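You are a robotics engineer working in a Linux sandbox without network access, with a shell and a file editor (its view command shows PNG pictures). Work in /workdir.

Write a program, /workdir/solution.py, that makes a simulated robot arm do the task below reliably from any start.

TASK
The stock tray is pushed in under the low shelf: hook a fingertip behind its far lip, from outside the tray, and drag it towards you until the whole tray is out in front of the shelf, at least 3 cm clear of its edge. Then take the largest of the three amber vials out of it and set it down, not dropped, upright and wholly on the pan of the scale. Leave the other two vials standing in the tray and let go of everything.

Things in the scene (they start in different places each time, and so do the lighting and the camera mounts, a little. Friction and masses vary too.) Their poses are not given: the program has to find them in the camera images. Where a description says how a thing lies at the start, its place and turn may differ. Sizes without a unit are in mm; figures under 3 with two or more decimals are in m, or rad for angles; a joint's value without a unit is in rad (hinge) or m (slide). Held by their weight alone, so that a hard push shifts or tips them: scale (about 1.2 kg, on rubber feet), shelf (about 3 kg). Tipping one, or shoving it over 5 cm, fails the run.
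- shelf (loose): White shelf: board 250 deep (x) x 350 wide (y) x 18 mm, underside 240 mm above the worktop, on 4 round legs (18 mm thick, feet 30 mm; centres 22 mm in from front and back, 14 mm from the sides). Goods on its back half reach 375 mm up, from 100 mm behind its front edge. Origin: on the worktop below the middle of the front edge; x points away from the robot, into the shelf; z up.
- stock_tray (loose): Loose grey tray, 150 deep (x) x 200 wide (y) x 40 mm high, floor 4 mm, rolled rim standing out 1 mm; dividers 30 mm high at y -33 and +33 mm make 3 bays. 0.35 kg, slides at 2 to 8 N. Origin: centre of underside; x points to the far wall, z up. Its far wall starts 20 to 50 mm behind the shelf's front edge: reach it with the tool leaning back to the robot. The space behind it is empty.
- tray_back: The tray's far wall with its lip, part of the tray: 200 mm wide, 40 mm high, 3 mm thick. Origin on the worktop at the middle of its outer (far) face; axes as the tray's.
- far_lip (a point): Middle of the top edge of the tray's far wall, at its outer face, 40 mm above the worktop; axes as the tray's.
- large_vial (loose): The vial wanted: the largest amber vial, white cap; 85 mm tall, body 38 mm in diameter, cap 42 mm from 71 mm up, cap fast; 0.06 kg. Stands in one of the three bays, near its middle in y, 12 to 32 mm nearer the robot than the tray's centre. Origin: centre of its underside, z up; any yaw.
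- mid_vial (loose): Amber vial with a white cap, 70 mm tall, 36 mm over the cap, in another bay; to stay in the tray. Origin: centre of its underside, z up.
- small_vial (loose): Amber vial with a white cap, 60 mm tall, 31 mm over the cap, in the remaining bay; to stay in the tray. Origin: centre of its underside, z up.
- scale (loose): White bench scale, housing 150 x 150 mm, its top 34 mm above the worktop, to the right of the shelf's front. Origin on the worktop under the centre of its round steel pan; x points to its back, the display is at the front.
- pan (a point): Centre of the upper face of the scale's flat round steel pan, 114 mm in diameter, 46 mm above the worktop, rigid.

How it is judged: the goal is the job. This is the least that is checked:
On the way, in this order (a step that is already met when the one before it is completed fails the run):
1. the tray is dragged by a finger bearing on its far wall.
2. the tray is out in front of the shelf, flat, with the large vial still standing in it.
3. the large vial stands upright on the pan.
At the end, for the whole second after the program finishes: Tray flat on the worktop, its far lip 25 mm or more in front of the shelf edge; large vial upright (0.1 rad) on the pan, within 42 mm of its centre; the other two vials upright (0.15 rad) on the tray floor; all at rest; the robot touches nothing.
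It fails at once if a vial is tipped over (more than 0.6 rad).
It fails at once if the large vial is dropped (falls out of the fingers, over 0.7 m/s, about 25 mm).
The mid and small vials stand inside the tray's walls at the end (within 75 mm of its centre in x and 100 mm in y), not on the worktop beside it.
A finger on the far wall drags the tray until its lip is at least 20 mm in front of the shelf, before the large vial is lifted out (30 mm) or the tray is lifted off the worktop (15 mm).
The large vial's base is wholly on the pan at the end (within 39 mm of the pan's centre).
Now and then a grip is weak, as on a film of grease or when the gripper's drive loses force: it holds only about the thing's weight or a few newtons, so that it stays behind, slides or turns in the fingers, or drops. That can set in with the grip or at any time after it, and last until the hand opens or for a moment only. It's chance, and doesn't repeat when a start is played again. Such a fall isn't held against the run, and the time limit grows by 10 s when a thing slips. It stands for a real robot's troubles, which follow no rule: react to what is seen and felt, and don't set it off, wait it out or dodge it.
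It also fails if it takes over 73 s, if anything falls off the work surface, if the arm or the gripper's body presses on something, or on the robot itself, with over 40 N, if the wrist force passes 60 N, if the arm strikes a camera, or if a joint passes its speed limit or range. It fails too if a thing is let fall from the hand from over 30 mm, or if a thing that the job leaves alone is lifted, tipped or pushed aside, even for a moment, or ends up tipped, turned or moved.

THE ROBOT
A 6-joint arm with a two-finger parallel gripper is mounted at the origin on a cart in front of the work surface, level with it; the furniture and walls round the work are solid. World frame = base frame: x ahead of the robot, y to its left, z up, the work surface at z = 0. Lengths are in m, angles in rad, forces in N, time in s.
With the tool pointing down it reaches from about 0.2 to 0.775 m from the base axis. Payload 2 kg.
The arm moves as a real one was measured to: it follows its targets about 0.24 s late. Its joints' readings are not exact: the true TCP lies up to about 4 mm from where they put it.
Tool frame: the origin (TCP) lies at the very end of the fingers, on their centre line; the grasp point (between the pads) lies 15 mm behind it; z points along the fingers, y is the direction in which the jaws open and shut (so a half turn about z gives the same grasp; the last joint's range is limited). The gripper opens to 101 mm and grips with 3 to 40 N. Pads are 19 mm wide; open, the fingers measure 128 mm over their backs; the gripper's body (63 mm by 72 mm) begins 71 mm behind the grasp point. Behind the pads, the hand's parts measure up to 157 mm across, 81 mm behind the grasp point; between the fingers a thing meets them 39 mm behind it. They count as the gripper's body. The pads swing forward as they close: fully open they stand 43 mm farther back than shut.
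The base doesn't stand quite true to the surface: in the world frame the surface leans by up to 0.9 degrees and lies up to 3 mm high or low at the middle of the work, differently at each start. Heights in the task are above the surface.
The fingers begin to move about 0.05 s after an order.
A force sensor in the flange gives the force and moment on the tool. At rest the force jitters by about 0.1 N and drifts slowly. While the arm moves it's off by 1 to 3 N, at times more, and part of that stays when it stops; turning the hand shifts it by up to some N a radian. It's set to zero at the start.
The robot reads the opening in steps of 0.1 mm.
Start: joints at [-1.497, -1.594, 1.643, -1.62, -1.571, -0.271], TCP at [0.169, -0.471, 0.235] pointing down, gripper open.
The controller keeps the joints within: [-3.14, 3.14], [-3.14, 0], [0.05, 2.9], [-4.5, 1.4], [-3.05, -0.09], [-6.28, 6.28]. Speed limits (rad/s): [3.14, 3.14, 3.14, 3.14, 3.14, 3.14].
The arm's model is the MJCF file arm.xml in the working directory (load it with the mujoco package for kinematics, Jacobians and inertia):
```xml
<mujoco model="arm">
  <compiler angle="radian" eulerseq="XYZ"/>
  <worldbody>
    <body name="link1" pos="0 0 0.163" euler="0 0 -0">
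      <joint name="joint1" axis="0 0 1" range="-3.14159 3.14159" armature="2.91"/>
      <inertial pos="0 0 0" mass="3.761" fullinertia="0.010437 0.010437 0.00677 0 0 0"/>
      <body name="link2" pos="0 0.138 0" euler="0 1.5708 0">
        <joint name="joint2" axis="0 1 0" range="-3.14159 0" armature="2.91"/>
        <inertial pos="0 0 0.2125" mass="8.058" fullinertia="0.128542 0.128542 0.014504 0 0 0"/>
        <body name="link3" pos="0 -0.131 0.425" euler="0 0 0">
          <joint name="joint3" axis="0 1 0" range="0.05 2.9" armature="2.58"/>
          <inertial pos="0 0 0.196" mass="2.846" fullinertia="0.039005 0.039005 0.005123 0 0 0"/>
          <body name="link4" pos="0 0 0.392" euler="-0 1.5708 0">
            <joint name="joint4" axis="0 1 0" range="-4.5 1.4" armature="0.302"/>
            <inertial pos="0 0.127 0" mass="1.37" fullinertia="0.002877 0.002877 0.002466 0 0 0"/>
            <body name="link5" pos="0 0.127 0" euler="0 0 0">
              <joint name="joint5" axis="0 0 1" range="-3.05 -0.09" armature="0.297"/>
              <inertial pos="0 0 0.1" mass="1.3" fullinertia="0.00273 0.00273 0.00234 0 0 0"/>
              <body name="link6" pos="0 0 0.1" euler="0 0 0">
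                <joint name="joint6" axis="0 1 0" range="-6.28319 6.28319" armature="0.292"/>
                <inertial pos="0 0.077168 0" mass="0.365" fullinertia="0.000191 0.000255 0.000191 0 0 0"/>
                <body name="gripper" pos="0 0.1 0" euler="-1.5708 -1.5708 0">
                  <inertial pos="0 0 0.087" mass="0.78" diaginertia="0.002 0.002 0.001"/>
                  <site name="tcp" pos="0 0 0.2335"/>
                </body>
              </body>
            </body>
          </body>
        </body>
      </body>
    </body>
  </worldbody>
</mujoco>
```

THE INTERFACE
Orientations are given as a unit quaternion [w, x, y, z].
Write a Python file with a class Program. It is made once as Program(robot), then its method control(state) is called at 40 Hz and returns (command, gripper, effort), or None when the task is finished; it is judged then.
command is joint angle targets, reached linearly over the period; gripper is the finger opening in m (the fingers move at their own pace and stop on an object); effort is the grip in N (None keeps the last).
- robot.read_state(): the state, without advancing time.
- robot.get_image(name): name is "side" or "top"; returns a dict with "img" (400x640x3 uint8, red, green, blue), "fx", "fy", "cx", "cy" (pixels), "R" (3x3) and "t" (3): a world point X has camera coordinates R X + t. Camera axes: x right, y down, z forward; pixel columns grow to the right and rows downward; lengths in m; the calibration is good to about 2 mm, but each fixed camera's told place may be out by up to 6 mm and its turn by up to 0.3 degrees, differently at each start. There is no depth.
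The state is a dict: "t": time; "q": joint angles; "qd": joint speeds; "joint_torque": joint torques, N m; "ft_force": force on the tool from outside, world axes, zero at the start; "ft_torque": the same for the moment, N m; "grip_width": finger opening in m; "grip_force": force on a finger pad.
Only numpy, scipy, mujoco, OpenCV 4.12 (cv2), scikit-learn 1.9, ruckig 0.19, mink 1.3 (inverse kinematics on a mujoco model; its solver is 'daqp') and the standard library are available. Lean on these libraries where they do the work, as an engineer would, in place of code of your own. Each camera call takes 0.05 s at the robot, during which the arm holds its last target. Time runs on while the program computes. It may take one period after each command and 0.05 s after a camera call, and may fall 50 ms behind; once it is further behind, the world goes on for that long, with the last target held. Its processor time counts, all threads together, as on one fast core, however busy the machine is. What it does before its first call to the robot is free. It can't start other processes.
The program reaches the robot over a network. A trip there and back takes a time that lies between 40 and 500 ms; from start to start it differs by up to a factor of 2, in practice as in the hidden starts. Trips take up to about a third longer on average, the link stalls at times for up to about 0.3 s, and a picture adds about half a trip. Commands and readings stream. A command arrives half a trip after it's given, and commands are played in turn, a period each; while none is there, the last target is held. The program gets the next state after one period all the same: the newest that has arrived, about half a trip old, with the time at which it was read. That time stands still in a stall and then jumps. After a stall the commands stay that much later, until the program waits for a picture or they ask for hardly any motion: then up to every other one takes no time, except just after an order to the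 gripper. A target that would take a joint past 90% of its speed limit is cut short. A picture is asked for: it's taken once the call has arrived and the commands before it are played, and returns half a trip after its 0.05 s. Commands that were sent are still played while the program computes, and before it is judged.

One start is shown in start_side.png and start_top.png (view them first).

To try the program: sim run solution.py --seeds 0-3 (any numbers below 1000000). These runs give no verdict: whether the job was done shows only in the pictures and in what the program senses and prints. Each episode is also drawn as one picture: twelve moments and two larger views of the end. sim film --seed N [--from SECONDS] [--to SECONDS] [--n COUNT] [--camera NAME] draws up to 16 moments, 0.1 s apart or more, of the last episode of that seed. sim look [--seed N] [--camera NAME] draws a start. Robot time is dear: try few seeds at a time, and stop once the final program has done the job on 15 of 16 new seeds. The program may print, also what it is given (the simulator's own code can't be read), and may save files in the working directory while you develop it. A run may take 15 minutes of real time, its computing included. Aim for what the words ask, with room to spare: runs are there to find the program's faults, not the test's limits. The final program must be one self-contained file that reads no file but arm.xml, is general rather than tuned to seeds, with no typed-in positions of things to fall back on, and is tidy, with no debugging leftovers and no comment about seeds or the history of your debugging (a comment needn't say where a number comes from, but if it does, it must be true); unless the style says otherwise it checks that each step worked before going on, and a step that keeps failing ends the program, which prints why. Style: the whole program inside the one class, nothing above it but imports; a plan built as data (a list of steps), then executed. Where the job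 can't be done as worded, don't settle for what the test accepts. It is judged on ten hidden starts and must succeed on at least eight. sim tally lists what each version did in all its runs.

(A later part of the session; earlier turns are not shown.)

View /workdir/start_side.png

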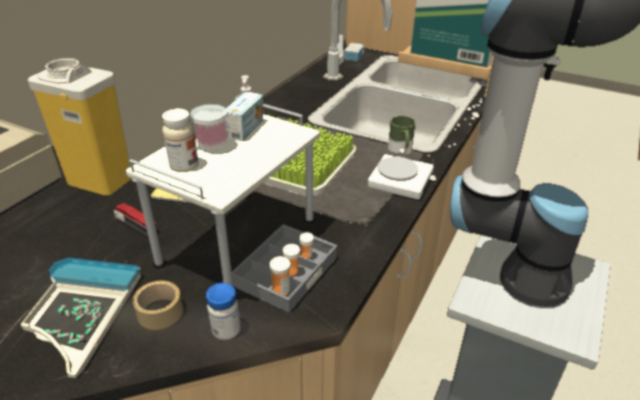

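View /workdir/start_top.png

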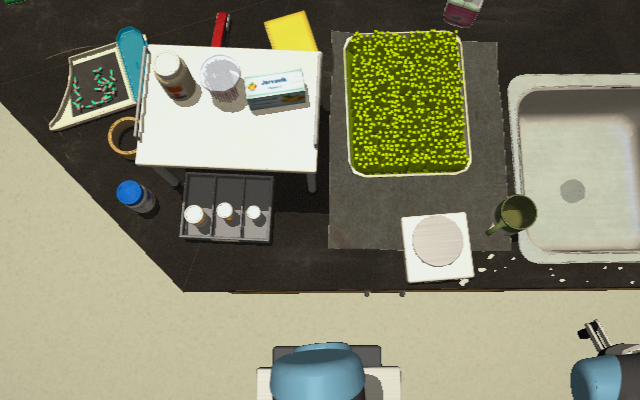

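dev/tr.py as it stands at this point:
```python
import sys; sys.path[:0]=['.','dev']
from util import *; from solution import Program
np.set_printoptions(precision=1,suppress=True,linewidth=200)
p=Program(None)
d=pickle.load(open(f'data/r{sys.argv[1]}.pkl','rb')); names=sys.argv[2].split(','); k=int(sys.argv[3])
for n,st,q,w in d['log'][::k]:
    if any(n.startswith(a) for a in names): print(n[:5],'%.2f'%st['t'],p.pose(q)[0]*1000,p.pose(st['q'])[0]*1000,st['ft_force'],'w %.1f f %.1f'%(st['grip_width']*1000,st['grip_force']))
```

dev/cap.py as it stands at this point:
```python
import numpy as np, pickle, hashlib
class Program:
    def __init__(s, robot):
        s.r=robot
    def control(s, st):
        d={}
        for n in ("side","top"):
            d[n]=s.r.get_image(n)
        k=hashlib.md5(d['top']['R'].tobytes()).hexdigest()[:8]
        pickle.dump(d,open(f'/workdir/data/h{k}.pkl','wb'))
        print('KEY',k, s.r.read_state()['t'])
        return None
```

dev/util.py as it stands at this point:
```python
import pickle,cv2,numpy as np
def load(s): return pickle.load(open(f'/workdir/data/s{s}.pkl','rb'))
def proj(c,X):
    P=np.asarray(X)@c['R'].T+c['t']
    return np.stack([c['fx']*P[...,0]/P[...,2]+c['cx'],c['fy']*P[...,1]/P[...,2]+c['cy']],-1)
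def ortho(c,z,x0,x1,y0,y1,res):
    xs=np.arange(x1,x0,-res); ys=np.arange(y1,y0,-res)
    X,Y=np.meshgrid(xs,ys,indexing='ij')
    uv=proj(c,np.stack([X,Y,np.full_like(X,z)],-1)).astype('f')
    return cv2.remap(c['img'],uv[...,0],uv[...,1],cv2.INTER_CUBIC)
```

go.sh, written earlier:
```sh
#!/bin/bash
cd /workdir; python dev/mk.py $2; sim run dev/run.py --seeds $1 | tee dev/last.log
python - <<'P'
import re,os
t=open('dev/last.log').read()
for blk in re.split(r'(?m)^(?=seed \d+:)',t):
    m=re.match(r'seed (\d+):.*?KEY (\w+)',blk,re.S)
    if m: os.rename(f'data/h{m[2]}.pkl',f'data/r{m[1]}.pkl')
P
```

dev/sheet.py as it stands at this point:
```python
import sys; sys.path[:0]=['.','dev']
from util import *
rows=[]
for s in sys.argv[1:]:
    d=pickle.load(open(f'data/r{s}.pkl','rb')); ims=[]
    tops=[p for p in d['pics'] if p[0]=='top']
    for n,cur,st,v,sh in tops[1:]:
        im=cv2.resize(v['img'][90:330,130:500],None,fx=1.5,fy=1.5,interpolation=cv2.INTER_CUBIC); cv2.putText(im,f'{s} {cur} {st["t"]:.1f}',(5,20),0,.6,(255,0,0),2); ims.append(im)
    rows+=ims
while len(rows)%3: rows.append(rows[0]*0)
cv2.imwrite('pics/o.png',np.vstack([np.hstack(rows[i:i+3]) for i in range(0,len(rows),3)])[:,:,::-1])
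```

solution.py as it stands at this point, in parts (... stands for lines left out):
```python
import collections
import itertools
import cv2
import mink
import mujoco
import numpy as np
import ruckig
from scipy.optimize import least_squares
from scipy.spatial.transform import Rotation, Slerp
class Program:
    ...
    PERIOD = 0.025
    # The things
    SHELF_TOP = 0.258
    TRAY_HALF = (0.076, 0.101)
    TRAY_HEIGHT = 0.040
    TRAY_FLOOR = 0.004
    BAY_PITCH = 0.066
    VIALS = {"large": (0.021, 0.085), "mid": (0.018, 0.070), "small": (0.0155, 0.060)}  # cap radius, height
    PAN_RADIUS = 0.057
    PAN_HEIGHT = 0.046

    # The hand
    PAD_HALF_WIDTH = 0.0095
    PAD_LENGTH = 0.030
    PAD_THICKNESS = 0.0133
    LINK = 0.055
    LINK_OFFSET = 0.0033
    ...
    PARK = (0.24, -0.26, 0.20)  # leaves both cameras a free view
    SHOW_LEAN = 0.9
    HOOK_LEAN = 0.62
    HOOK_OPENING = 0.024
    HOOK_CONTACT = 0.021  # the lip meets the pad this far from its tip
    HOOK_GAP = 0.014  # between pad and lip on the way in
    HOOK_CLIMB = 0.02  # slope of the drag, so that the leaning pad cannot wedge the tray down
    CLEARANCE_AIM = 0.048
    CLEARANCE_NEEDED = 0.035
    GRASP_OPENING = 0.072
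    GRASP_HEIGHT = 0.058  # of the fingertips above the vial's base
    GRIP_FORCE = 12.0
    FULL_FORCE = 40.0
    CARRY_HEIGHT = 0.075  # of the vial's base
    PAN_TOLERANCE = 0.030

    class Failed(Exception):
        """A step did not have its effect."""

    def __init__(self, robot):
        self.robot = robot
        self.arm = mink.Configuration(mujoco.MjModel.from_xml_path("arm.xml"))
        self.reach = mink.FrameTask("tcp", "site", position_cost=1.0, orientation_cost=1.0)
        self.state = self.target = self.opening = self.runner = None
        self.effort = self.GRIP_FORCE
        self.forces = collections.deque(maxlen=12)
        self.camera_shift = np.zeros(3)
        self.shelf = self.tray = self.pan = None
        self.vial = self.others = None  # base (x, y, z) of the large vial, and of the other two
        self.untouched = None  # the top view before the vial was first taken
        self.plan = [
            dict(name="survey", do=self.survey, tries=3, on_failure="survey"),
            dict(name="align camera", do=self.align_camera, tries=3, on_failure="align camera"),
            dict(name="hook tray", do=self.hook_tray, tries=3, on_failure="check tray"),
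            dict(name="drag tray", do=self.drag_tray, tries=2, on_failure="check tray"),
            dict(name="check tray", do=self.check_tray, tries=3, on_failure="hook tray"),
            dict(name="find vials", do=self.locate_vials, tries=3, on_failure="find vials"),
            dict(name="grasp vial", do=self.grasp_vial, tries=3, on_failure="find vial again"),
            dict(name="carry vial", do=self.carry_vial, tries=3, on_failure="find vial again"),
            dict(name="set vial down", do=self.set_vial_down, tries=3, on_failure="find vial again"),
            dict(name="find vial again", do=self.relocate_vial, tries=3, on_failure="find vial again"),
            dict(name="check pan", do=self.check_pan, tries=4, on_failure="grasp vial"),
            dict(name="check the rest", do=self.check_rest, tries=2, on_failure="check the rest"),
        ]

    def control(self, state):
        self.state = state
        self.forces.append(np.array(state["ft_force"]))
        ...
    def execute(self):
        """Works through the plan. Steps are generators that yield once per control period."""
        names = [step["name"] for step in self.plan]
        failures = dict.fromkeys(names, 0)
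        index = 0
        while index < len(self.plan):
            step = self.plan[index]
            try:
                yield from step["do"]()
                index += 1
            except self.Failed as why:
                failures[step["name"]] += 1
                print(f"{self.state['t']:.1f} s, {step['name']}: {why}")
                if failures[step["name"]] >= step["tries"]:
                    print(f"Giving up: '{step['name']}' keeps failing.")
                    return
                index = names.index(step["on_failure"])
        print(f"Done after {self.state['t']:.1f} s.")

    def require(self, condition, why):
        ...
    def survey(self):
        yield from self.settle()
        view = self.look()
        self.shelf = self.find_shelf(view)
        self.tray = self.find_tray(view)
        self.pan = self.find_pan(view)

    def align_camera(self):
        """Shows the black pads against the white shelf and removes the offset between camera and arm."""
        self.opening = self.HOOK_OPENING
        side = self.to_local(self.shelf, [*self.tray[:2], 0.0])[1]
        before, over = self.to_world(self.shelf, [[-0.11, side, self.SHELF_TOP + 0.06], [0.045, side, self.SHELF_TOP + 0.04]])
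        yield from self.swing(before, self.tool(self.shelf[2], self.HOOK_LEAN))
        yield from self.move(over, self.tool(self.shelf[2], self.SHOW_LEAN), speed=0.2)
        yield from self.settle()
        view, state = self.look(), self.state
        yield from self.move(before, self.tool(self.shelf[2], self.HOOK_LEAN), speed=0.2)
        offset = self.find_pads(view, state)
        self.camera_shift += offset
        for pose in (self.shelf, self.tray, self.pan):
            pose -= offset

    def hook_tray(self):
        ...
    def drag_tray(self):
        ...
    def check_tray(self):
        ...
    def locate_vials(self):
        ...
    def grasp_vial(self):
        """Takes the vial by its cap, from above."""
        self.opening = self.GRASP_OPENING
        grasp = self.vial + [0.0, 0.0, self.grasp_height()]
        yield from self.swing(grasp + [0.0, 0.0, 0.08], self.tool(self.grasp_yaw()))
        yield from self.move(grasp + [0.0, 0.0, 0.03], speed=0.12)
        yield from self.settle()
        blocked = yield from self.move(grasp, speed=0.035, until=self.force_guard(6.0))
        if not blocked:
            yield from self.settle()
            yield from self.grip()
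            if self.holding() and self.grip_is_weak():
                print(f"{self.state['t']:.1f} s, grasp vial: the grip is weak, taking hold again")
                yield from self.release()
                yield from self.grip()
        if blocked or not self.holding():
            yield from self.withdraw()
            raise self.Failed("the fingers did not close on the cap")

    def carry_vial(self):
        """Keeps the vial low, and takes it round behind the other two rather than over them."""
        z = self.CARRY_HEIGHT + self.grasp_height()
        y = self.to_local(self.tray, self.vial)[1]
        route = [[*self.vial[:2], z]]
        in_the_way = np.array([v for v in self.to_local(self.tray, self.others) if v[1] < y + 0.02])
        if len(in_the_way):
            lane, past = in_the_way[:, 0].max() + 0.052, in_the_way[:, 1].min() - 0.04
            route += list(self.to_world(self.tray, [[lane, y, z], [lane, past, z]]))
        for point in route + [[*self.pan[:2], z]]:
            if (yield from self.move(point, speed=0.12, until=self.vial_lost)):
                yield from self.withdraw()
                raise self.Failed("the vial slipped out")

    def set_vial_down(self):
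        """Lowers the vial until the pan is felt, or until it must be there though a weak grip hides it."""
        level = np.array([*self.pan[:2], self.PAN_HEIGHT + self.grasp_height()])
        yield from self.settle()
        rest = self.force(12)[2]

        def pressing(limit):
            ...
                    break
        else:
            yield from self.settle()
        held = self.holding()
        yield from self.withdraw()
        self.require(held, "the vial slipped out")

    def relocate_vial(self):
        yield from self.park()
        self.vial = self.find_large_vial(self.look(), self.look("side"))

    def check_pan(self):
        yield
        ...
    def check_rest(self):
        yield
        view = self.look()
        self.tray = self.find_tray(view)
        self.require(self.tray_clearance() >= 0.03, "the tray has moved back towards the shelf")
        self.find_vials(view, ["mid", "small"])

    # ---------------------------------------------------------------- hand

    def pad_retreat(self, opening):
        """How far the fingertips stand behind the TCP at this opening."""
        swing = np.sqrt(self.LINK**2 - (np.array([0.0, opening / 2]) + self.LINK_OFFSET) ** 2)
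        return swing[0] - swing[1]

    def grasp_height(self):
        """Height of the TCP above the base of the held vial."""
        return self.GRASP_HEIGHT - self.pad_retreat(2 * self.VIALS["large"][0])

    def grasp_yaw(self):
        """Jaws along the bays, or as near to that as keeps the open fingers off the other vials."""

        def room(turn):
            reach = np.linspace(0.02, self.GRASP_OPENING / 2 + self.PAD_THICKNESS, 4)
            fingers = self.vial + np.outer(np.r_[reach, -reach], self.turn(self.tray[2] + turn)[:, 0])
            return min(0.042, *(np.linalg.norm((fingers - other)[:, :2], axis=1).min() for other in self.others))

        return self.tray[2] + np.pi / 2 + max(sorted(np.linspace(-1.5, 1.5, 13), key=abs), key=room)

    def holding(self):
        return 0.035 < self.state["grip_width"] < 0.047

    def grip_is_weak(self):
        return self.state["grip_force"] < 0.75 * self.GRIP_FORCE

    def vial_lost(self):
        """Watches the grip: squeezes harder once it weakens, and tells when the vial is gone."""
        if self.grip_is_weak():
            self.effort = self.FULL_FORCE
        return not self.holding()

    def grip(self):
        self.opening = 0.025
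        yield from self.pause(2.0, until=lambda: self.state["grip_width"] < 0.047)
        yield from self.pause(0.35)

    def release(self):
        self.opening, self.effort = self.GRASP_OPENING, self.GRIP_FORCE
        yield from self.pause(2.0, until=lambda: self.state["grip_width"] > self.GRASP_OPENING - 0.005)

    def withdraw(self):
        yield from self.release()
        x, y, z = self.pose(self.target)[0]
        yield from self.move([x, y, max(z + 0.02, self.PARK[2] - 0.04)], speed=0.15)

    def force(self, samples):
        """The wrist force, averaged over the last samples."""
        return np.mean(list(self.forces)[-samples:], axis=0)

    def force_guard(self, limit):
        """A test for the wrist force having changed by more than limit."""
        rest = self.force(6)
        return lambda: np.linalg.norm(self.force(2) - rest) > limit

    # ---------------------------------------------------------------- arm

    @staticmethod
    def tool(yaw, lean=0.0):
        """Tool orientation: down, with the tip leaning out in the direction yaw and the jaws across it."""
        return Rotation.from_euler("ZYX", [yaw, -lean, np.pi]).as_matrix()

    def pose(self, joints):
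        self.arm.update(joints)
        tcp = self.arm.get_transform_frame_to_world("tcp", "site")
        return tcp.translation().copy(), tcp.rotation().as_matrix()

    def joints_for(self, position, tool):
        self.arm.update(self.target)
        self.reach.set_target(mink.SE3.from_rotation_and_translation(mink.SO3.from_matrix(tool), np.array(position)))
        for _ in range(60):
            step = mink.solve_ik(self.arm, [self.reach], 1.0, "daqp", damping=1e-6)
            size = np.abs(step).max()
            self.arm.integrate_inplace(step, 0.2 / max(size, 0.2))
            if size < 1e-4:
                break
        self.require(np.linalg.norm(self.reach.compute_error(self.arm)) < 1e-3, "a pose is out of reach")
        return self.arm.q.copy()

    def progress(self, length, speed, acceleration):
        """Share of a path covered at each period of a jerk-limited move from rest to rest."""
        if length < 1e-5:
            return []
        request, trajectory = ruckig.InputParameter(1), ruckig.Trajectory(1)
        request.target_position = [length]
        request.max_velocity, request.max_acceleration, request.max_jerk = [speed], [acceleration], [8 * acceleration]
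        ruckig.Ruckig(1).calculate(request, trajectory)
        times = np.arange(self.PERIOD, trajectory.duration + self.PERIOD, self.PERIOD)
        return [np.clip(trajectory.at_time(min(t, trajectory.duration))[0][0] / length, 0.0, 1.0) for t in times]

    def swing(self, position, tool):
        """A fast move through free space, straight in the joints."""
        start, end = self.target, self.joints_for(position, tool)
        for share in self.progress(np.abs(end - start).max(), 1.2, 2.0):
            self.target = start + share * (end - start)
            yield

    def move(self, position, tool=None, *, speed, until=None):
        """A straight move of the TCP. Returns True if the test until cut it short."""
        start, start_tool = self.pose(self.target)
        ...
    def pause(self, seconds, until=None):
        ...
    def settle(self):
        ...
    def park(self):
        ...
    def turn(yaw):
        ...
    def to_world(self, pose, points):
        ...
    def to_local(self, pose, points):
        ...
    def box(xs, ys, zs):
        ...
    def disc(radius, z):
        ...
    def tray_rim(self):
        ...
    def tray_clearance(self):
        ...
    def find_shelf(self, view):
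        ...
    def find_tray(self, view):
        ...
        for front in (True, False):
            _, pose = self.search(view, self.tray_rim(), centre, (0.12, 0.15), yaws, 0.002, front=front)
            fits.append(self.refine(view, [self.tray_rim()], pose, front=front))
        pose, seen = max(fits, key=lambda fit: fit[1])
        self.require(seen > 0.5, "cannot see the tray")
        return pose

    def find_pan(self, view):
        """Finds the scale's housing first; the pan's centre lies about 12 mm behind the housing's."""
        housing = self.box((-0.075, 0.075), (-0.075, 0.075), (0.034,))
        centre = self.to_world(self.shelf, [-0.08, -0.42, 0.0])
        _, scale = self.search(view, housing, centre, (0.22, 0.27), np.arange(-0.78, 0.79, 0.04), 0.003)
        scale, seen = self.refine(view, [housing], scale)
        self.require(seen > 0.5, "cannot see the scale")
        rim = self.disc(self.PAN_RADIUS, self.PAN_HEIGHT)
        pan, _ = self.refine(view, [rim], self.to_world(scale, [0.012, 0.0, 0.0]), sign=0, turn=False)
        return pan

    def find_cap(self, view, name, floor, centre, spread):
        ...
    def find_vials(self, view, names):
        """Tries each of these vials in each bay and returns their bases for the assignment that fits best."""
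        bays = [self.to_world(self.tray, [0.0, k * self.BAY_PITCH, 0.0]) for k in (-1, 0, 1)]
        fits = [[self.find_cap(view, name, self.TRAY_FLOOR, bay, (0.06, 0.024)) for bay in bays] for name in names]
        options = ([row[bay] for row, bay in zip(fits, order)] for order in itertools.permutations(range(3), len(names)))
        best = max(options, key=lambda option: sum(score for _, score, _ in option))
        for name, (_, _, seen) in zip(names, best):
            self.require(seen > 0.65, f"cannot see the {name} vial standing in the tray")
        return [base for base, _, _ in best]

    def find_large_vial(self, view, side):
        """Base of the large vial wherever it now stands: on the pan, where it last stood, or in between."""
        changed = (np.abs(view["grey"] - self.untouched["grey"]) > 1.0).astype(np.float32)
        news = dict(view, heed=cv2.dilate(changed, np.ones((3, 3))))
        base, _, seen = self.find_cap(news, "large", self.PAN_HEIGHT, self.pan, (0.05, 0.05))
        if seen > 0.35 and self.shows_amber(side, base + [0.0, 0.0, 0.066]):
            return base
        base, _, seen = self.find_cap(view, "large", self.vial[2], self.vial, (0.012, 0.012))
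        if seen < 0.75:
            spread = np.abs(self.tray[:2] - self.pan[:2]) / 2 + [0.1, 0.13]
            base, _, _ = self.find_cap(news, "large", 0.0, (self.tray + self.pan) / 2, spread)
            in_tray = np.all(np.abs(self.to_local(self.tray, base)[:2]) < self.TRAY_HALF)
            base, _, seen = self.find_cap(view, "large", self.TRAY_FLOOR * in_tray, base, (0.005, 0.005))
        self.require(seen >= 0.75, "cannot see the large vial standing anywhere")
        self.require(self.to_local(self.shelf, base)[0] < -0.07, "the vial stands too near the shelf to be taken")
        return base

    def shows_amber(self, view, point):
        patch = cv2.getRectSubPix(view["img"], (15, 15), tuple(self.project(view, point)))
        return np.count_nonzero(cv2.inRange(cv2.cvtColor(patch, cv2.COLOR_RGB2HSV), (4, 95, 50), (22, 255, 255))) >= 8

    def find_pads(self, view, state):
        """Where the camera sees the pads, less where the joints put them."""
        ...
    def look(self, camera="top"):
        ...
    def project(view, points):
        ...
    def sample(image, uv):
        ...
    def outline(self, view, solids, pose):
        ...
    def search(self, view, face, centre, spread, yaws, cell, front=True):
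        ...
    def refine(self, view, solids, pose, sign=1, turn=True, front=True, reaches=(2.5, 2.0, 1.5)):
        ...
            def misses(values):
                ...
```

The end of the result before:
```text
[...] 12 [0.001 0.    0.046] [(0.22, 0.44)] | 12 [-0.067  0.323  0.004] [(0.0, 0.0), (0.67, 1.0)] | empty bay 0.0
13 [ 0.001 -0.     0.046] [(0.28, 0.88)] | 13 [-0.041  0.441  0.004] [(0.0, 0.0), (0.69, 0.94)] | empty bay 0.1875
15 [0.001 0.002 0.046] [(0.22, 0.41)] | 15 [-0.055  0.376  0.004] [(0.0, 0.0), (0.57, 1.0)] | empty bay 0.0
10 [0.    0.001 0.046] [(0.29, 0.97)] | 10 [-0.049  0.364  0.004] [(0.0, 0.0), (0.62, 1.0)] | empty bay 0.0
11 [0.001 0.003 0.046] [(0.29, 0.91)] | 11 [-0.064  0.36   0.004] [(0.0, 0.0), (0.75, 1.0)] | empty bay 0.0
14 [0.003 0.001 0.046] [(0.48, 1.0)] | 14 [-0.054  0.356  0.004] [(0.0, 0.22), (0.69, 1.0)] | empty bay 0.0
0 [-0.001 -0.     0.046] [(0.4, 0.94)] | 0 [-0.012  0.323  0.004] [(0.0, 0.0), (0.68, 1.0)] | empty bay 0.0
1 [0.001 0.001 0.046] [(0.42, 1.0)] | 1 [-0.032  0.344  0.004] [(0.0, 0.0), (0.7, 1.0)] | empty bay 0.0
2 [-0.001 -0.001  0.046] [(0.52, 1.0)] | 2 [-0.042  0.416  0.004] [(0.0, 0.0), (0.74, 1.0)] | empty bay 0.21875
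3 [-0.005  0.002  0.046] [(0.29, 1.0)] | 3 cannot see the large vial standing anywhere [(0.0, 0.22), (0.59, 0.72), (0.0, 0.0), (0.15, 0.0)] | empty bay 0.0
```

```bash
cd /workdir; python - <<'E'
t=open('solution.py').read()
for a,b in (("seen > 0.35 and self.shows","seen > 0.3 and self.shows"),("if seen < 0.75:","if seen < 0.6:"),("seen >= 0.75,","seen >= 0.6,"),("seen > 0.65, f","seen > 0.5, f")):
    assert t.count(a)==1; t=t.replace(a,b)
open('solution.py','w').write(t)
E
cat > dev/inj.tmpl <<'E'

_P=Program
class Program(_P):
    t_inj=None
    def control(s,st):
        r=super().control(st)
        if r is None: return r
        p=s.pose(st['q'])[0]
        if s.t_inj is None and s.cur=='carry vial' and (COND): s.t_inj=st['t']; print('inject',st['t'],p)
        if s.t_inj is not None and st['t']<s.t_inj+DUR: return r[0],0.046,r[2]
        return r
E
sed 's/COND/True/; s/DUR/0.8/' dev/inj.tmpl > dev/inj_a.py
sed 's/COND/p[1]<s.tray[1]-0.13/; s/DUR/0.3/' dev/inj.tmpl > dev/inj_b.py
dev/go.sh 4 dev/inj_a.py; dev/go.sh 6-7 dev/inj_b.py
```

```text
seed 4: ran (50.58 s, 1.24 s of it while the program computed)
  peaks (forces smoothed over 0.04 s; joint_speed as a share of its limit): {'wrist_N': 11.3, 'joint_speed': 0.38}
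  printed:
    inject 24.4167 [0.43286436 0.25655847 0.05661795]
    26.6 s, carry vial: the vial slipped out
    29.4 s, check pan: the vial stands 496 mm from the middle of the pan
    Done after 48.8 s.
    KEY c3324f38 shift [-7.3  0.3  0. ] clear 47.5 miss [-0.8  1.2] grip [ 0.  12.1]
seed 4 drawn, picture: /workdir/pics/film_33_4.png
1 run
seed 6: ran (35.76 s, 0.97 s of it while the program computed)
  peaks (forces smoothed over 0.04 s; joint_speed as a share of its limit): {'wrist_N': 3.27, 'joint_speed': 0.38}
  printed:
    inject 29.5417 [0.46391491 0.06312104 0.12739373]
    31.3 s, carry vial: the vial slipped out
    33.3 s, find vial again: cannot see the large vial standing anywhere
    33.7 s, find vial again: cannot see the large vial standing anywhere
    34.1 s, find vial again: cannot see the large vial standing anywhere
    Giving up: 'find vial again' keeps failing.
    KEY b22c6895 shift [-1.8 -0.1  0. ] clear 48.6 miss [-28.3 498.7] grip [ 0.  11.5]
seed 7: ran (34.83 s, 1.01 s of it while the program computed)
  peaks (forces smoothed over 0.04 s; joint_speed as a share of its limit): {'wrist_N': 3.01, 'joint_speed': 0.38}
  printed:
    inject 28.6 [0.47106    0.10045538 0.12741598]
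    30.4 s, carry vial: the vial slipped out
    32.5 s, find vial again: cannot see the large vial standing anywhere
    32.8 s, find vial again: cannot see the large vial standing anywhere
    33.2 s, find vial again: cannot see the large vial standing anywhere
    Giving up: 'find vial again' keeps failing.
    KEY 68d347dd shift [-1.6  1.1  0. ] clear 45.9 miss [-21.2 415.7] grip [ 0.  11.5]
seed 6 drawn, picture: /workdir/pics/film_35_6.png
seed 7 drawn, picture: /workdir/pics/film_35_7.png
2 run
```

```bash
cd /workdir; sim film --seed 6 --from 29.5 --to 31 --n 12; python dev/sheet.py 6 7; python dev/tr.py 6 carry 2 | tail -42 | head -22
```

View /workdir/pics/o.png

```text
picture: /workdir/pics/part_0_6.png
carry 29.18 [464.   65.3 127.4] [465.4  84.  127.4] [-4.6 -6.6 -0.8] w 40.7 f 11.5
carry 29.24 [463.5  59.4 127.4] [465.3  82.6 127.4] [-4.4 -6.5 -1.1] w 40.7 f 11.5
carry 29.30 [463.1  53.4 127.4] [465.1  80.7 127.4] [-5.3 -5.2 -0.6] w 40.7 f 11.5
carry 29.34 [462.6  47.4 127.4] [465.   78.8 127.4] [-4.8 -4.8 -0.8] w 40.7 f 11.5
carry 29.39 [462.2  41.4 127.4] [464.8  75.9 127.4] [-4.5 -5.1 -0.7] w 40.7 f 11.5
carry 29.43 [461.7  35.4 127.4] [464.6  72.9 127.4] [-4.2 -5.4 -0.2] w 40.7 f 11.5
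carry 29.49 [461.3  29.5 127.4] [464.3  68.  127.4] [-4.6 -6.  -0.2] w 40.7 f 11.5
carry 29.54 [460.8  23.5 127.4] [463.9  63.1 127.4] [-4.3 -5.2 -0.3] w 40.7 f 11.5
carry 29.59 [460.4  17.5 127.4] [463.6  57.9 127.4] [-3.1 -5.3 -0.7] w 40.7 f 11.5
carry 29.63 [459.9  11.5 127.4] [463.2  53.4 127.4] [-3.9 -5.5 -1. ] w 40.7 f 11.5
carry 29.69 [459.5   5.5 127.4] [462.8  46.8 127.4] [-4.5 -7.3 -0.5] w 40.7 f 11.5
carry 29.74 [459.   -0.4 127.4] [462.4  41.1 127.4] [-4.9 -6.3  0.3] w 45.4 f 0.0
carry 29.80 [458.6  -6.4 127.4] [461.9  34.3 127.5] [-4.7 -6.6 -0.2] w 46.0 f 0.0
carry 29.84 [458.1 -12.4 127.4] [461.5  29.4 127.4] [-4.5 -6.  -0. ] w 46.0 f 0.0
carry 29.89 [457.6 -18.4 127.4] [461.1  23.4 127.5] [-5.  -5.2  0.3] w 46.0 f 0.0
carry 29.94 [457.2 -24.4 127.4] [460.7  17.5 127.5] [-4.8 -5.3  0.2] w 46.0 f 0.0
carry 29.99 [456.7 -30.4 127.4] [460.2  11.6 127.4] [-4.1 -5.3  0.6] w 46.0 f 0.0
carry 30.04 [456.3 -36.3 127.4] [459.8   5.6 127.5] [-4.1 -5.3 -0.5] w 40.9 f 0.0
carry 30.09 [456.1 -39.3 127.4] [459.3  -0.4 127.4] [-4.5 -6.1 -0.3] w 34.7 f 0.0
carry 30.14 [456.1 -39.3 127.4] [458.9  -6.3 127.4] [-4.1 -6.6  0.6] w 28.3 f 0.0
carry 30.19 [456.1 -39.3 127.4] [458.4 -12.3 127.4] [-4.8 -5.2 -0.8] w 25.1 f 0.0
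carry 30.24 [456.1 -39.3 127.4] [458.  -18.3 127.5] [-4.7 -5.6  0.6] w 24.9 f 0.0
```

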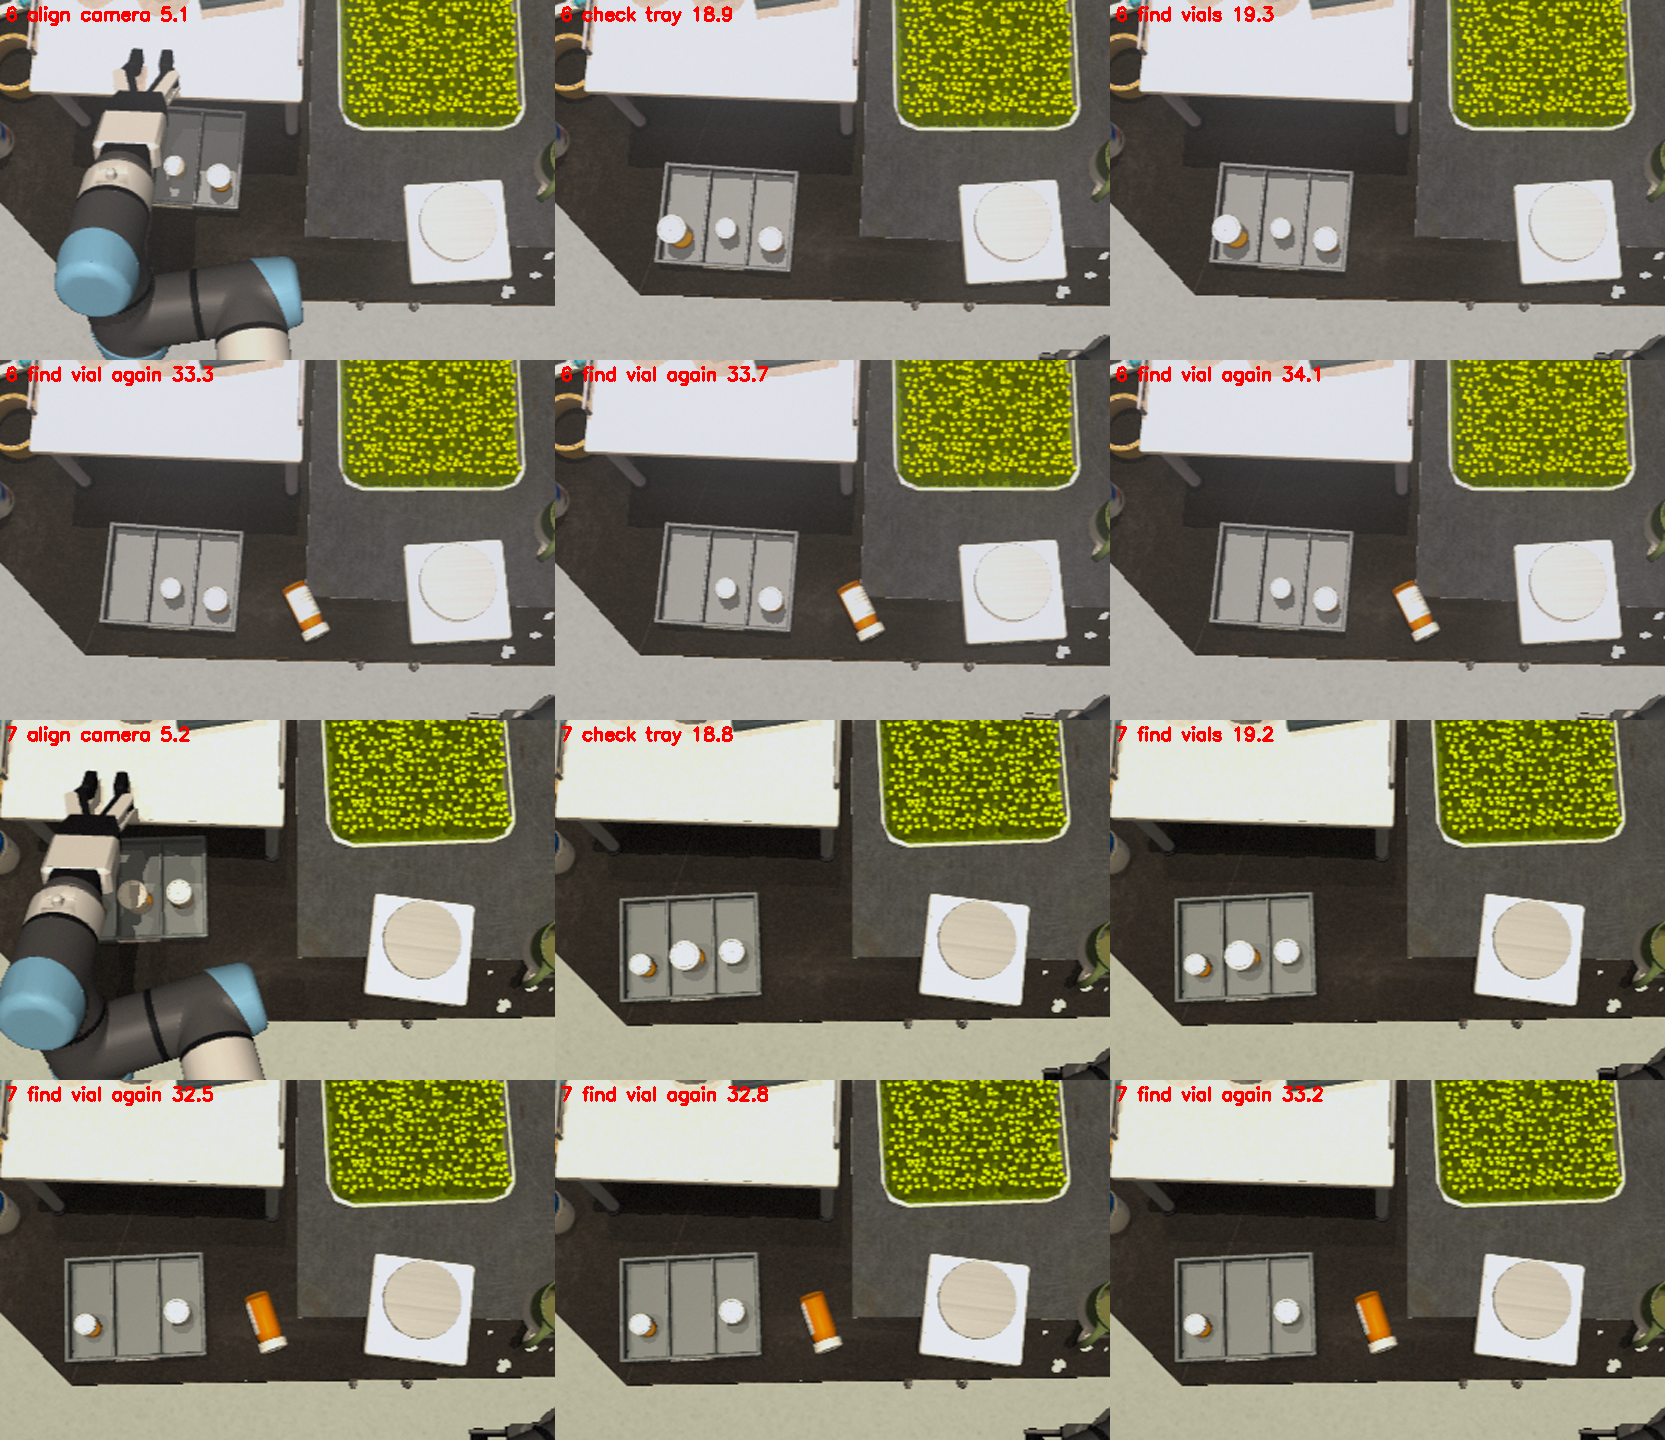

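```bash
cd /workdir; cp data/r6.pkl data/rL6.pkl; cp data/r7.pkl data/rL7.pkl; python - <<'E'
t=open('solution.py').read()
def rep(a,b):
    global t
    assert t.count(a)==1,(a,t.count(a)); t=t.replace(a,b)
def between(a,b,new):
    global t
    i=t.index(a); j=t.index(b,i); t=t[:i]+new+t[j:]
rep("    PAN_RADIUS =","    LYING_AXIS = 0.020  # height of the large vial's axis when it lies on its side\n    SCALE_HALF = 0.075\n    PAN_RADIUS =")
rep("    GRIP_FORCE = 12.0\n","    FALLEN_OPENING = 0.056\n    FALLEN_DEPTH = 0.010  # of the fingertips past the axis of a fallen vial\n    GRIP_FORCE = 12.0\n")
rep("self.shelf = self.tray = self.pan = None","self.shelf = self.tray = self.scale = self.pan = None")
rep("self.pan = self.find_pan(view)","self.scale, self.pan = self.find_scale(view)")
rep("(self.shelf, self.tray, self.pan)","(self.shelf, self.tray, self.scale, self.pan)")
rep('''    def find_pan(self, view):
        """Finds the scale's housing first; the pan's centre lies about 12 mm behind the housing's."""
        housing = self.box((-0.075, 0.075), (-0.075, 0.075), (0.034,))''','''    def find_scale(self, view):
        """The housing's pose and the pan's centre, which lies about 12 mm behind the housing's."""
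        sides = (-self.SCALE_HALF, self.SCALE_HALF)
        housing = self.box(sides, sides, (0.034,))''')
rep("        return pan\n","        return scale, pan\n")
rep("""        self.untouched = None""","""        self.hold = None  # the TCP, from the base of the held vial
        self.untouched = None""")
between("        self.plan = [","    def control",'''        self.plan = [
            dict(name="survey", do=self.survey, tries=3, on_failure="survey"),
            dict(name="align camera", do=self.align_camera, tries=3, on_failure="align camera"),
            dict(name="hook tray", do=self.hook_tray, tries=3, on_failure="check tray"),
            dict(name="drag tray", do=self.drag_tray, tries=2, on_failure="check tray"),
            dict(name="check tray", do=self.check_tray, tries=3, on_failure="hook tray"),
            dict(name="find vials", do=self.locate_vials, tries=3, on_failure="find vials"),
            dict(name="grasp vial", do=self.grasp_vial, tries=3, on_failure="find vial again"),
            dict(name="carry vial", do=self.carry_vial, tries=3, on_failure="find vial again"),
            dict(name="set vial down", do=self.set_vial_down, tries=3, on_failure="find vial again"),
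            dict(name="find vial again", do=self.relocate_vial, tries=4, on_failure="lift fallen vial"),
            dict(name="check pan", do=self.check_pan, tries=4, on_failure="grasp vial"),
            dict(name="check the rest", do=self.check_rest, tries=2, on_failure="check the rest", then="end"),
            dict(name="lift fallen vial", do=self.lift_fallen_vial, tries=3, on_failure="find vial again"),
            dict(name="turn vial upright", do=self.turn_upright, tries=2, on_failure="find vial again", then="set vial down"),
        ]

''')
rep('''for step in self.plan]
''','''for step in self.plan] + ["end"]
''')
rep("                index += 1\n",'''                index = names.index(step.get("then", names[index + 1]))\n''')
rep('''        grasp = self.vial + [0.0, 0.0, self.grasp_height()]
''','''        self.hold = np.array([0.0, 0.0, self.GRASP_HEIGHT - self.pad_retreat(2 * self.VIALS["large"][0])])
        grasp = self.vial + self.hold
''')
between("        yield from self.swing(grasp + [0.0","    def carry_vial",'''        yield from self.take(grasp, self.tool(self.grasp_yaw()), 0.03)

''')
rep("z = self.CARRY_HEIGHT + self.grasp_height()","z = self.CARRY_HEIGHT + self.hold[2]")
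between("            if (yield from self.move(point, speed=0.12","    def relocate_vial",'''            yield from self.carry(point)

    def set_vial_down(self):
        yield from self.lower([*self.pan[:2], self.PAN_HEIGHT] + self.hold)
        yield from self.withdraw()

''')
rep('''        self.find_vials(view, ["mid", "small"])
''','''        self.find_vials(view, ["mid", "small"])

    def lift_fallen_vial(self):
        """Takes a vial that lies on the worktop by its middle, from above, and holds it over the pan."""
        lying = self.find_fallen_vial(self.look())
        self.opening = self.FALLEN_OPENING
        reach = self.opening / 2 + self.PAD_THICKNESS
        fingers = self.to_world(lying, self.box((-self.PAD_HALF_WIDTH, self.PAD_HALF_WIDTH), (-reach, reach), (0.0,)))
        for thing, half in ((self.tray, self.TRAY_HALF), (self.scale, self.SCALE_HALF)):
            outside = (np.abs(self.to_local(thing, fingers)[:, :2]) - half).max(axis=1)
            self.require(outside.min() > 0.002, "there is no room for the fingers beside the fallen vial")
        tool = self.tool(lying[2])
        yield from self.take(self.astride([*lying[:2], self.LYING_AXIS], tool), tool, 0.04)
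        z = self.CARRY_HEIGHT + self.LYING_AXIS + 0.01
        yield from self.carry(self.astride([*lying[:2], z], tool))
        tool = self.tool(np.copysign(np.pi / 2, lying[2]) + 0.2)
        yield from self.carry(self.astride([*self.pan[:2], z], tool), tool)

    def turn_upright(self):
        """Rests the lying vial on the pan, takes it again leaning 45 degrees to its cap, and leans 45 the other way."""
        tool = self.pose(self.target)[1]
        yaw = np.arctan2(tool[1, 0], tool[0, 0])
        yield from self.lower(self.astride([*self.pan[:2], self.PAN_HEIGHT + self.LYING_AXIS], tool))
        yield from self.release(self.FALLEN_OPENING)
        middle = np.array([*self.pan[:2], self.pose(self.target)[0][2] - self.astride(np.zeros(3), tool)[2] + 0.003])
        tool = self.tool(yaw, np.pi / 4)
        yield from self.move(self.astride(middle, tool), tool, speed=0.15)
        yield from self.settle()
        yield from self.grip()
        yield from self.carry(self.astride(middle + [0.0, 0.0, 0.05], tool))
        tool = self.tool(yaw, -np.pi / 4)
        yield from self.carry(self.astride(middle + [0.0, 0.0, 0.05], tool), tool)
        self.hold = self.astride([0.0, 0.0, self.VIALS["large"][1] / 2], tool)
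''')
between("    def grasp_height","    def grasp_yaw",'''    def astride(self, middle, tool):
        """Where the TCP is when the fingers hold the vial's body at this point of its axis."""
        return middle + (self.FALLEN_DEPTH + self.pad_retreat(2 * self.LYING_AXIS)) * tool[:, 2]

''')
rep("0.035 < self.state","0.033 < self.state")
between("    def grip(self)","    def force(self",'''    def grip(self):
        self.opening = 0.025
        yield from self.pause(2.0, until=lambda: self.state["grip_width"] < 0.047)
        yield from self.pause(0.35)

    def release(self, opening):
        self.opening, self.effort = opening, self.GRIP_FORCE
        yield from self.pause(2.0, until=lambda: self.state["grip_width"] > opening - 0.005)

    def withdraw(self):
        """Opens the hand and backs it out along its own axis."""
        yield from self.release(self.FALLEN_OPENING if self.opening == self.FALLEN_OPENING else self.GRASP_OPENING)
        here, tool = self.pose(self.target)
        yield from self.move(here + max(0.02, 0.16 - here[2]) * tool[:, 2] / tool[2, 2], speed=0.15)

    def take(self, position, tool, careful):
        """Comes down on position, feeling its way over the last careful metres, and closes on the vial."""
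        opening = self.opening
        yield from self.swing([*position[:2], max(0.14, position[2] + 0.08)], tool)
        yield from self.move(position + [0.0, 0.0, careful], speed=0.12)
        yield from self.settle()
        blocked = yield from self.move(position, speed=0.035, until=self.force_guard(6.0))
        if not blocked:
            yield from self.settle()
            yield from self.grip()
            if self.holding() and self.grip_is_weak():
                print(f"{self.state['t']:.1f} s: the grip is weak, taking hold again")
                yield from self.release(opening)
                yield from self.grip()
        if blocked or not self.holding():
            yield from self.withdraw()
            raise self.Failed("the fingers did not close on the vial")

    def require_vial(self):
        if not self.holding():
            yield from self.withdraw()
            raise self.Failed("the vial slipped out")

    def carry(self, position, tool=None):
        yield from self.move(position, tool, speed=0.12, until=self.vial_lost)
        yield from self.require_vial()

    def lower(self, level):
        """Lowers the vial until the pan is felt near level, or until it must be there though a weak grip hides it."""
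        yield from self.settle()
        rest = self.force(12)[2]

        def pressing(limit):
            return self.force(3)[2] - rest > limit

        for height, speed in [(0.011, 0.03)] + [(-0.012, 0.006)] * 4:
            stopped = yield from self.move(level + [0.0, 0.0, height], speed=speed, until=lambda: self.vial_lost() or pressing(2.0))
            if stopped:
                here, tool = self.pose(self.state["q"])
                self.target = self.joints_for(here - [0.0, 0.0, 0.0007], tool)
                yield from self.pause(0.45)
                if pressing(1.5) or not self.holding():
                    break
        else:
            yield from self.settle()
        yield from self.require_vial()

''')
between("    def find_large_vial","    def shows_amber",'''    def search_changes(self, view):
        """The view, heeded only where it differs from the untouched scene."""
        changed = np.abs(view["img"].astype(np.float32) ** 0.5 - self.untouched["img"].astype(np.float32) ** 0.5).max(axis=2)
        return dict(view, heed=cv2.dilate((cv2.blur(changed, (2, 2)) > 1.0).astype(np.float32), np.ones((3, 3))))

    def carry_area(self):
        """Centre and spread of the area where a vial can come to rest after slipping out."""
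        return (self.tray[:2] + self.pan[:2]) / 2, np.abs(self.tray[:2] - self.pan[:2]) / 2 + [0.12, 0.15]

    def require_headroom(self, point):
        x, y, _ = self.to_local(self.shelf, point)
        self.require(x < -0.07 or abs(y) > 0.25, "the vial is too near the shelf to be taken from above")

    def find_large_vial(self, view, side):
        """Base of the large vial wherever it now stands: on the pan, where it last stood, or in between."""
        changes = self.changes(view)
        base, _, seen = self.find_cap(changes, "large", self.PAN_HEIGHT, self.pan, (0.05, 0.05))
        if seen > 0.3 and self.shows_amber(side, base + [0.0, 0.0, 0.066]):
            return base
        base, _, seen = self.find_cap(view, "large", self.vial[2], self.vial, (0.012, 0.012))
        if seen < 0.6:
            base, _, _ = self.find_cap(changes, "large", 0.0, *self.carry_area())
            in_tray = np.all(np.abs(self.to_local(self.tray, base)[:2]) < self.TRAY_HALF)
            base, _, seen = self.find_cap(view, "large", self.TRAY_FLOOR * in_tray, base, (0.005, 0.005))
        self.require(seen >= 0.6, "cannot see the large vial standing anywhere")
        self.require_headroom(base)
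        return base

    def find_fallen_vial(self, view):
        """Pose of the middle of the large vial lying on the worktop, its x axis running from cap to base."""
        half = self.VIALS["large"][1] / 2
        shape = self.box((-half, half), (-self.LYING_AXIS, self.LYING_AXIS), (self.LYING_AXIS,))
        _, pose = self.search(self.changes(view), shape, *self.carry_area(), np.arange(0.0, np.pi, 0.1), 0.002)
        pose, seen = self.refine(view, [shape], pose)
        self.require(seen > 0.4, "cannot see the large vial lying on the worktop")
        self.require_headroom([*pose[:2], 0.0])
        end = self.box((half - 0.008, half - 0.004), np.linspace(-0.012, 0.012, 5), (1.8 * self.LYING_AXIS,))
        ends = self.to_world(pose, [end, end * [-1, 1, 1]])
        ahead, behind = self.sample(view["img"], self.project(view, ends))[..., 2].mean(axis=1)
        return pose - [0.0, 0.0, np.pi * (ahead > behind)]  # the white cap is bluer than the amber base

'''.replace("def search_changes","def changes").replace('''np.abs(view["img"].astype(np.float32) ** 0.5 - self.untouched["img"].astype(np.float32) ** 0.5).max(axis=2)''','''np.abs(view["grey"] - self.untouched["grey"]) > 1.0''').replace('''cv2.dilate((cv2.blur(changed, (2, 2)) > 1.0).astype''','''cv2.dilate(changed.astype'''))
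open('solution.py','w').write(t)
E
cat > dev/t6.py <<'E'
import sys,time; sys.path[:0]=['.','dev']
from util import *; from solution import Program
np.set_printoptions(precision=3,suppress=True,linewidth=200)
class R:
    def get_image(s,n): return s.v[n]
def boxd(P,lo,hi): return np.linalg.norm(np.maximum(np.maximum(lo-P,P-hi),0),axis=-1)
for s in ('L6','L7'):
    d=pickle.load(open(f'data/r{s}.pkl','rb')); r=R(); p=Program(r)
    p.camera_shift=d['pics'][-1][4]; p.shelf,p.tray,p.pan=d['shelf'],d['tray'],d['pan']
    r.v={x[0]:x[3] for x in d['pics'] if x[1] in('check tray','find vials')}; p.untouched=p.look()
    r.v={x[0]:x[3] for x in d['pics']}
    o=p.refine
    def rf(*a,**k): x=o(*a,**k); print(x); return x
    p.refine=rf; t=time.process_time(); print(p.find_fallen_vial(p.look()),time.process_time()-t)
# dry run of the recovery
for seed in (0,2,3,8,9,11,13,15):
  for yaw in (-3.0,-1.0,0.5,3.0):
    r=R(); r.v=load(seed); p=Program(r); v=p.look(); p.shelf=p.find_shelf(v); p.tray=p.find_tray(v); p.scale,p.pan=p.find_scale(v)
    p.find_fallen_vial=lambda v: np.array([.40,0.02,yaw]); p.holding=lambda:True; p.tray[1]+=1; p.scale[1]-=1
    p.plan=[dict(name=n,do=getattr(p,n),tries=1) for n in ('park','lift_fallen_vial','turn_upright','set_vial_down')]+[dict(name='p2',do=p.park,tries=1)]
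    q=np.array([-1.497, -1.594, 1.643, -1.62, -1.571, -0.271]); t=0; Q=[]; c=9; zmin=9
    while True:
        rr=p.control(dict(t=t,q=q,qd=q*0,ft_force=np.zeros(3),grip_width=p.opening if p.opening is not None else .1,grip_force=12)); t+=.025
        if rr is None: break
        q=rr[0]; Q.append(q); pos,T=p.pose(q); d=p.arm.data
        sp=[(pos-T[:,2]*s,rad) for s,rad in [(.01,.012),(.03,.015),(.06,.05),(.1,.036),(.13,.036),(.16,.036),(.19,.04),(.22,.04),(.25,.04),(.28,.04),(.31,.04),(.35,.04)]]+[(d.xpos[5].copy(),.06),(d.xpos[4].copy(),.06)]
        P=p.to_local(p.shelf,np.array([a for a,b in sp])); rad=np.array([b for a,b in sp])
        c=min(c,(boxd(P,np.array([0,-.175,.24]),np.array([.25,.175,.258]))-rad).min()); zmin=min(zmin,d.xpos[4][2])
    Q=np.array(Q); print(seed,yaw,round(c,3),round(zmin,2),Q.min(0),Q.max(0),(abs(np.diff(Q,axis=0)).max()/.025).round(2))
E
python dev/t6.py | paste - - | cut -c1-170
```

```text
(array([ 0.396, -0.006,  0.45 ]), np.float64(0.7162162162162162))	[ 0.396 -0.006  0.45 ] 0.20401768999999992
(array([0.411, 0.044, 0.327]), np.float64(0.631578947368421))	[0.411 0.044 0.327] 0.19628527499999993
Done after 31.3 s.	0 -3.0 0.094 0.25 [-1.497 -1.967  1.284 -2.929 -2.295 -1.214] [-0.158 -1.088  2.442 -1.025 -1.238  2.709] 1.2
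Done after 28.3 s.	0 -1.0 0.094 0.25 [-1.497 -1.967  1.284 -2.929 -2.295 -1.214] [-0.158 -1.088  2.442 -1.025 -1.238  1.084] 1.2
Done after 28.0 s.	0 0.5 0.094 0.27 [-1.497 -1.967  1.643 -2.853 -2.35  -2.788] [ 0.091 -1.159  2.425 -1.274 -1.238 -0.271] 1.2
Done after 28.9 s.	0 3.0 0.094 0.27 [-1.497 -1.967  1.643 -2.853 -2.35  -3.291] [ 0.091 -1.159  2.425 -1.274 -1.238 -0.271] 1.2
Done after 31.3 s.	2 -3.0 0.074 0.26 [-1.497 -1.967  1.241 -2.747 -2.328 -1.214] [-0.041 -1.057  2.318 -1.039 -1.164  2.709] 1.2
Done after 28.2 s.	2 -1.0 0.074 0.26 [-1.497 -1.967  1.241 -2.747 -2.328 -1.214] [-0.041 -1.057  2.318 -1.039 -1.164  1.237] 1.2
Done after 28.1 s.	2 0.5 0.071 0.28 [-1.497 -1.967  1.59  -2.684 -2.356 -2.696] [ 0.174 -1.119  2.318 -1.296 -1.164 -0.271] 1.2
Done after 29.0 s.	2 3.0 0.071 0.28 [-1.497 -1.967  1.59  -2.684 -2.356 -3.291] [ 0.174 -1.119  2.318 -1.296 -1.164 -0.271] 1.2
Done after 31.3 s.	3 -3.0 0.066 0.24 [-1.497 -1.967  1.158 -3.017 -2.263 -1.214] [-0.244 -1.007  2.425 -0.977 -1.252  2.709] 1.2
Done after 28.6 s.	3 -1.0 0.066 0.24 [-1.497 -1.967  1.158 -3.017 -2.263 -1.214] [-0.244 -1.007  2.425 -0.977 -1.252  0.978] 1.2
Done after 27.9 s.	3 0.5 0.066 0.26 [-1.497 -1.967  1.545 -2.942 -2.336 -2.805] [-0.002 -1.096  2.409 -1.237 -1.252 -0.271] 1.2
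Done after 28.8 s.	3 3.0 0.066 0.26 [-1.497 -1.967  1.545 -2.942 -2.336 -3.291] [-0.002 -1.096  2.409 -1.237 -1.252 -0.271] 1.2
Done after 31.2 s.	8 -3.0 0.105 0.23 [-1.497 -1.967  1.036 -3.165 -2.198 -1.214] [-0.291 -0.933  2.464 -0.918 -1.297  2.709] 1.2
Done after 28.9 s.	8 -1.0 0.105 0.23 [-1.497 -1.967  1.036 -3.165 -2.198 -1.214] [-0.291 -0.933  2.464 -0.918 -1.297  0.811] 1.2
Done after 27.8 s.	8 0.5 0.105 0.25 [-1.497 -1.967  1.461 -3.087 -2.298 -2.857] [-0.148 -1.045  2.449 -1.192 -1.297 -0.271] 1.2
Done after 28.7 s.	8 3.0 0.105 0.25 [-1.497 -1.967  1.461 -3.087 -2.298 -3.291] [-0.148 -1.045  2.449 -1.192 -1.297 -0.271] 1.2
Done after 31.3 s.	9 -3.0 0.095 0.26 [-1.497 -1.967  1.225 -2.797 -2.319 -1.214] [-0.076 -1.047  2.318 -1.027 -1.179  2.709] 1.2
Done after 28.2 s.	9 -1.0 0.095 0.26 [-1.497 -1.967  1.225 -2.797 -2.319 -1.214] [-0.076 -1.047  2.318 -1.027 -1.179  1.19 ] 1.2
Done after 28.0 s.	9 0.5 0.092 0.28 [-1.497 -1.967  1.581 -2.732 -2.355 -2.716] [ 0.144 -1.114  2.318 -1.284 -1.179 -0.271] 1.2
Done after 28.9 s.	9 3.0 0.092 0.28 [-1.497 -1.967  1.581 -2.732 -2.355 -3.291] [ 0.144 -1.114  2.318 -1.284 -1.179 -0.271] 1.2
Done after 31.2 s.	11 -3.0 0.072 0.24 [-1.497 -1.967  1.098 -3.052 -2.248 -1.214] [-0.283 -0.97   2.416 -0.952 -1.259  2.709] 1.2
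Done after 28.7 s.	11 -1.0 0.072 0.24 [-1.497 -1.967  1.098 -3.052 -2.248 -1.214] [-0.283 -0.97   2.416 -0.952 -1.259  0.933] 1.2
Done after 27.9 s.	11 0.5 0.072 0.26 [-1.497 -1.967  1.499 -2.979 -2.327 -2.813] [-0.045 -1.068  2.401 -1.219 -1.259 -0.271] 1.2
Done after 28.8 s.	11 3.0 0.072 0.26 [-1.497 -1.967  1.499 -2.979 -2.327 -3.291] [-0.045 -1.068  2.401 -1.219 -1.259 -0.271] 1.2
Done after 31.3 s.	13 -3.0 0.087 0.25 [-1.497 -1.967  1.13  -2.838 -2.307 -1.214] [-0.119 -0.987  2.318 -0.991 -1.183  2.709] 1.2
Done after 28.4 s.	13 -1.0 0.087 0.25 [-1.497 -1.967  1.13  -2.838 -2.307 -1.214] [-0.119 -0.987  2.318 -0.991 -1.183  1.134] 1.2
Done after 28.0 s.	13 0.5 0.083 0.27 [-1.497 -1.967  1.505 -2.774 -2.351 -2.721] [ 0.095 -1.067  2.318 -1.257 -1.183 -0.271] 1.2
Done after 28.9 s.	13 3.0 0.083 0.27 [-1.497 -1.967  1.505 -2.774 -2.351 -3.291] [ 0.095 -1.067  2.318 -1.257 -1.183 -0.271] 1.2
Done after 31.2 s.	15 -3.0 0.065 0.24 [-1.497 -1.967  1.132 -3.066 -2.245 -1.214] [-0.288 -0.992  2.445 -0.962 -1.268  2.709] 1.2
Done after 28.7 s.	15 -1.0 0.065 0.24 [-1.497 -1.967  1.132 -3.066 -2.245 -1.214] [-0.288 -0.992  2.445 -0.962 -1.268  0.926] 1.2
Done after 27.9 s.	15 0.5 0.065 0.26 [-1.497 -1.967  1.528 -2.99  -2.327 -2.823] [-0.044 -1.086  2.429 -1.225 -1.268 -0.271] 1.2
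Done after 28.8 s.	15 3.0 0.065 0.26 [-1.497 -1.967  1.528 -2.99  -2.327 -3.291] [-0.044 -1.086  2.429 -1.225 -1.268 -0.271] 1.2
```

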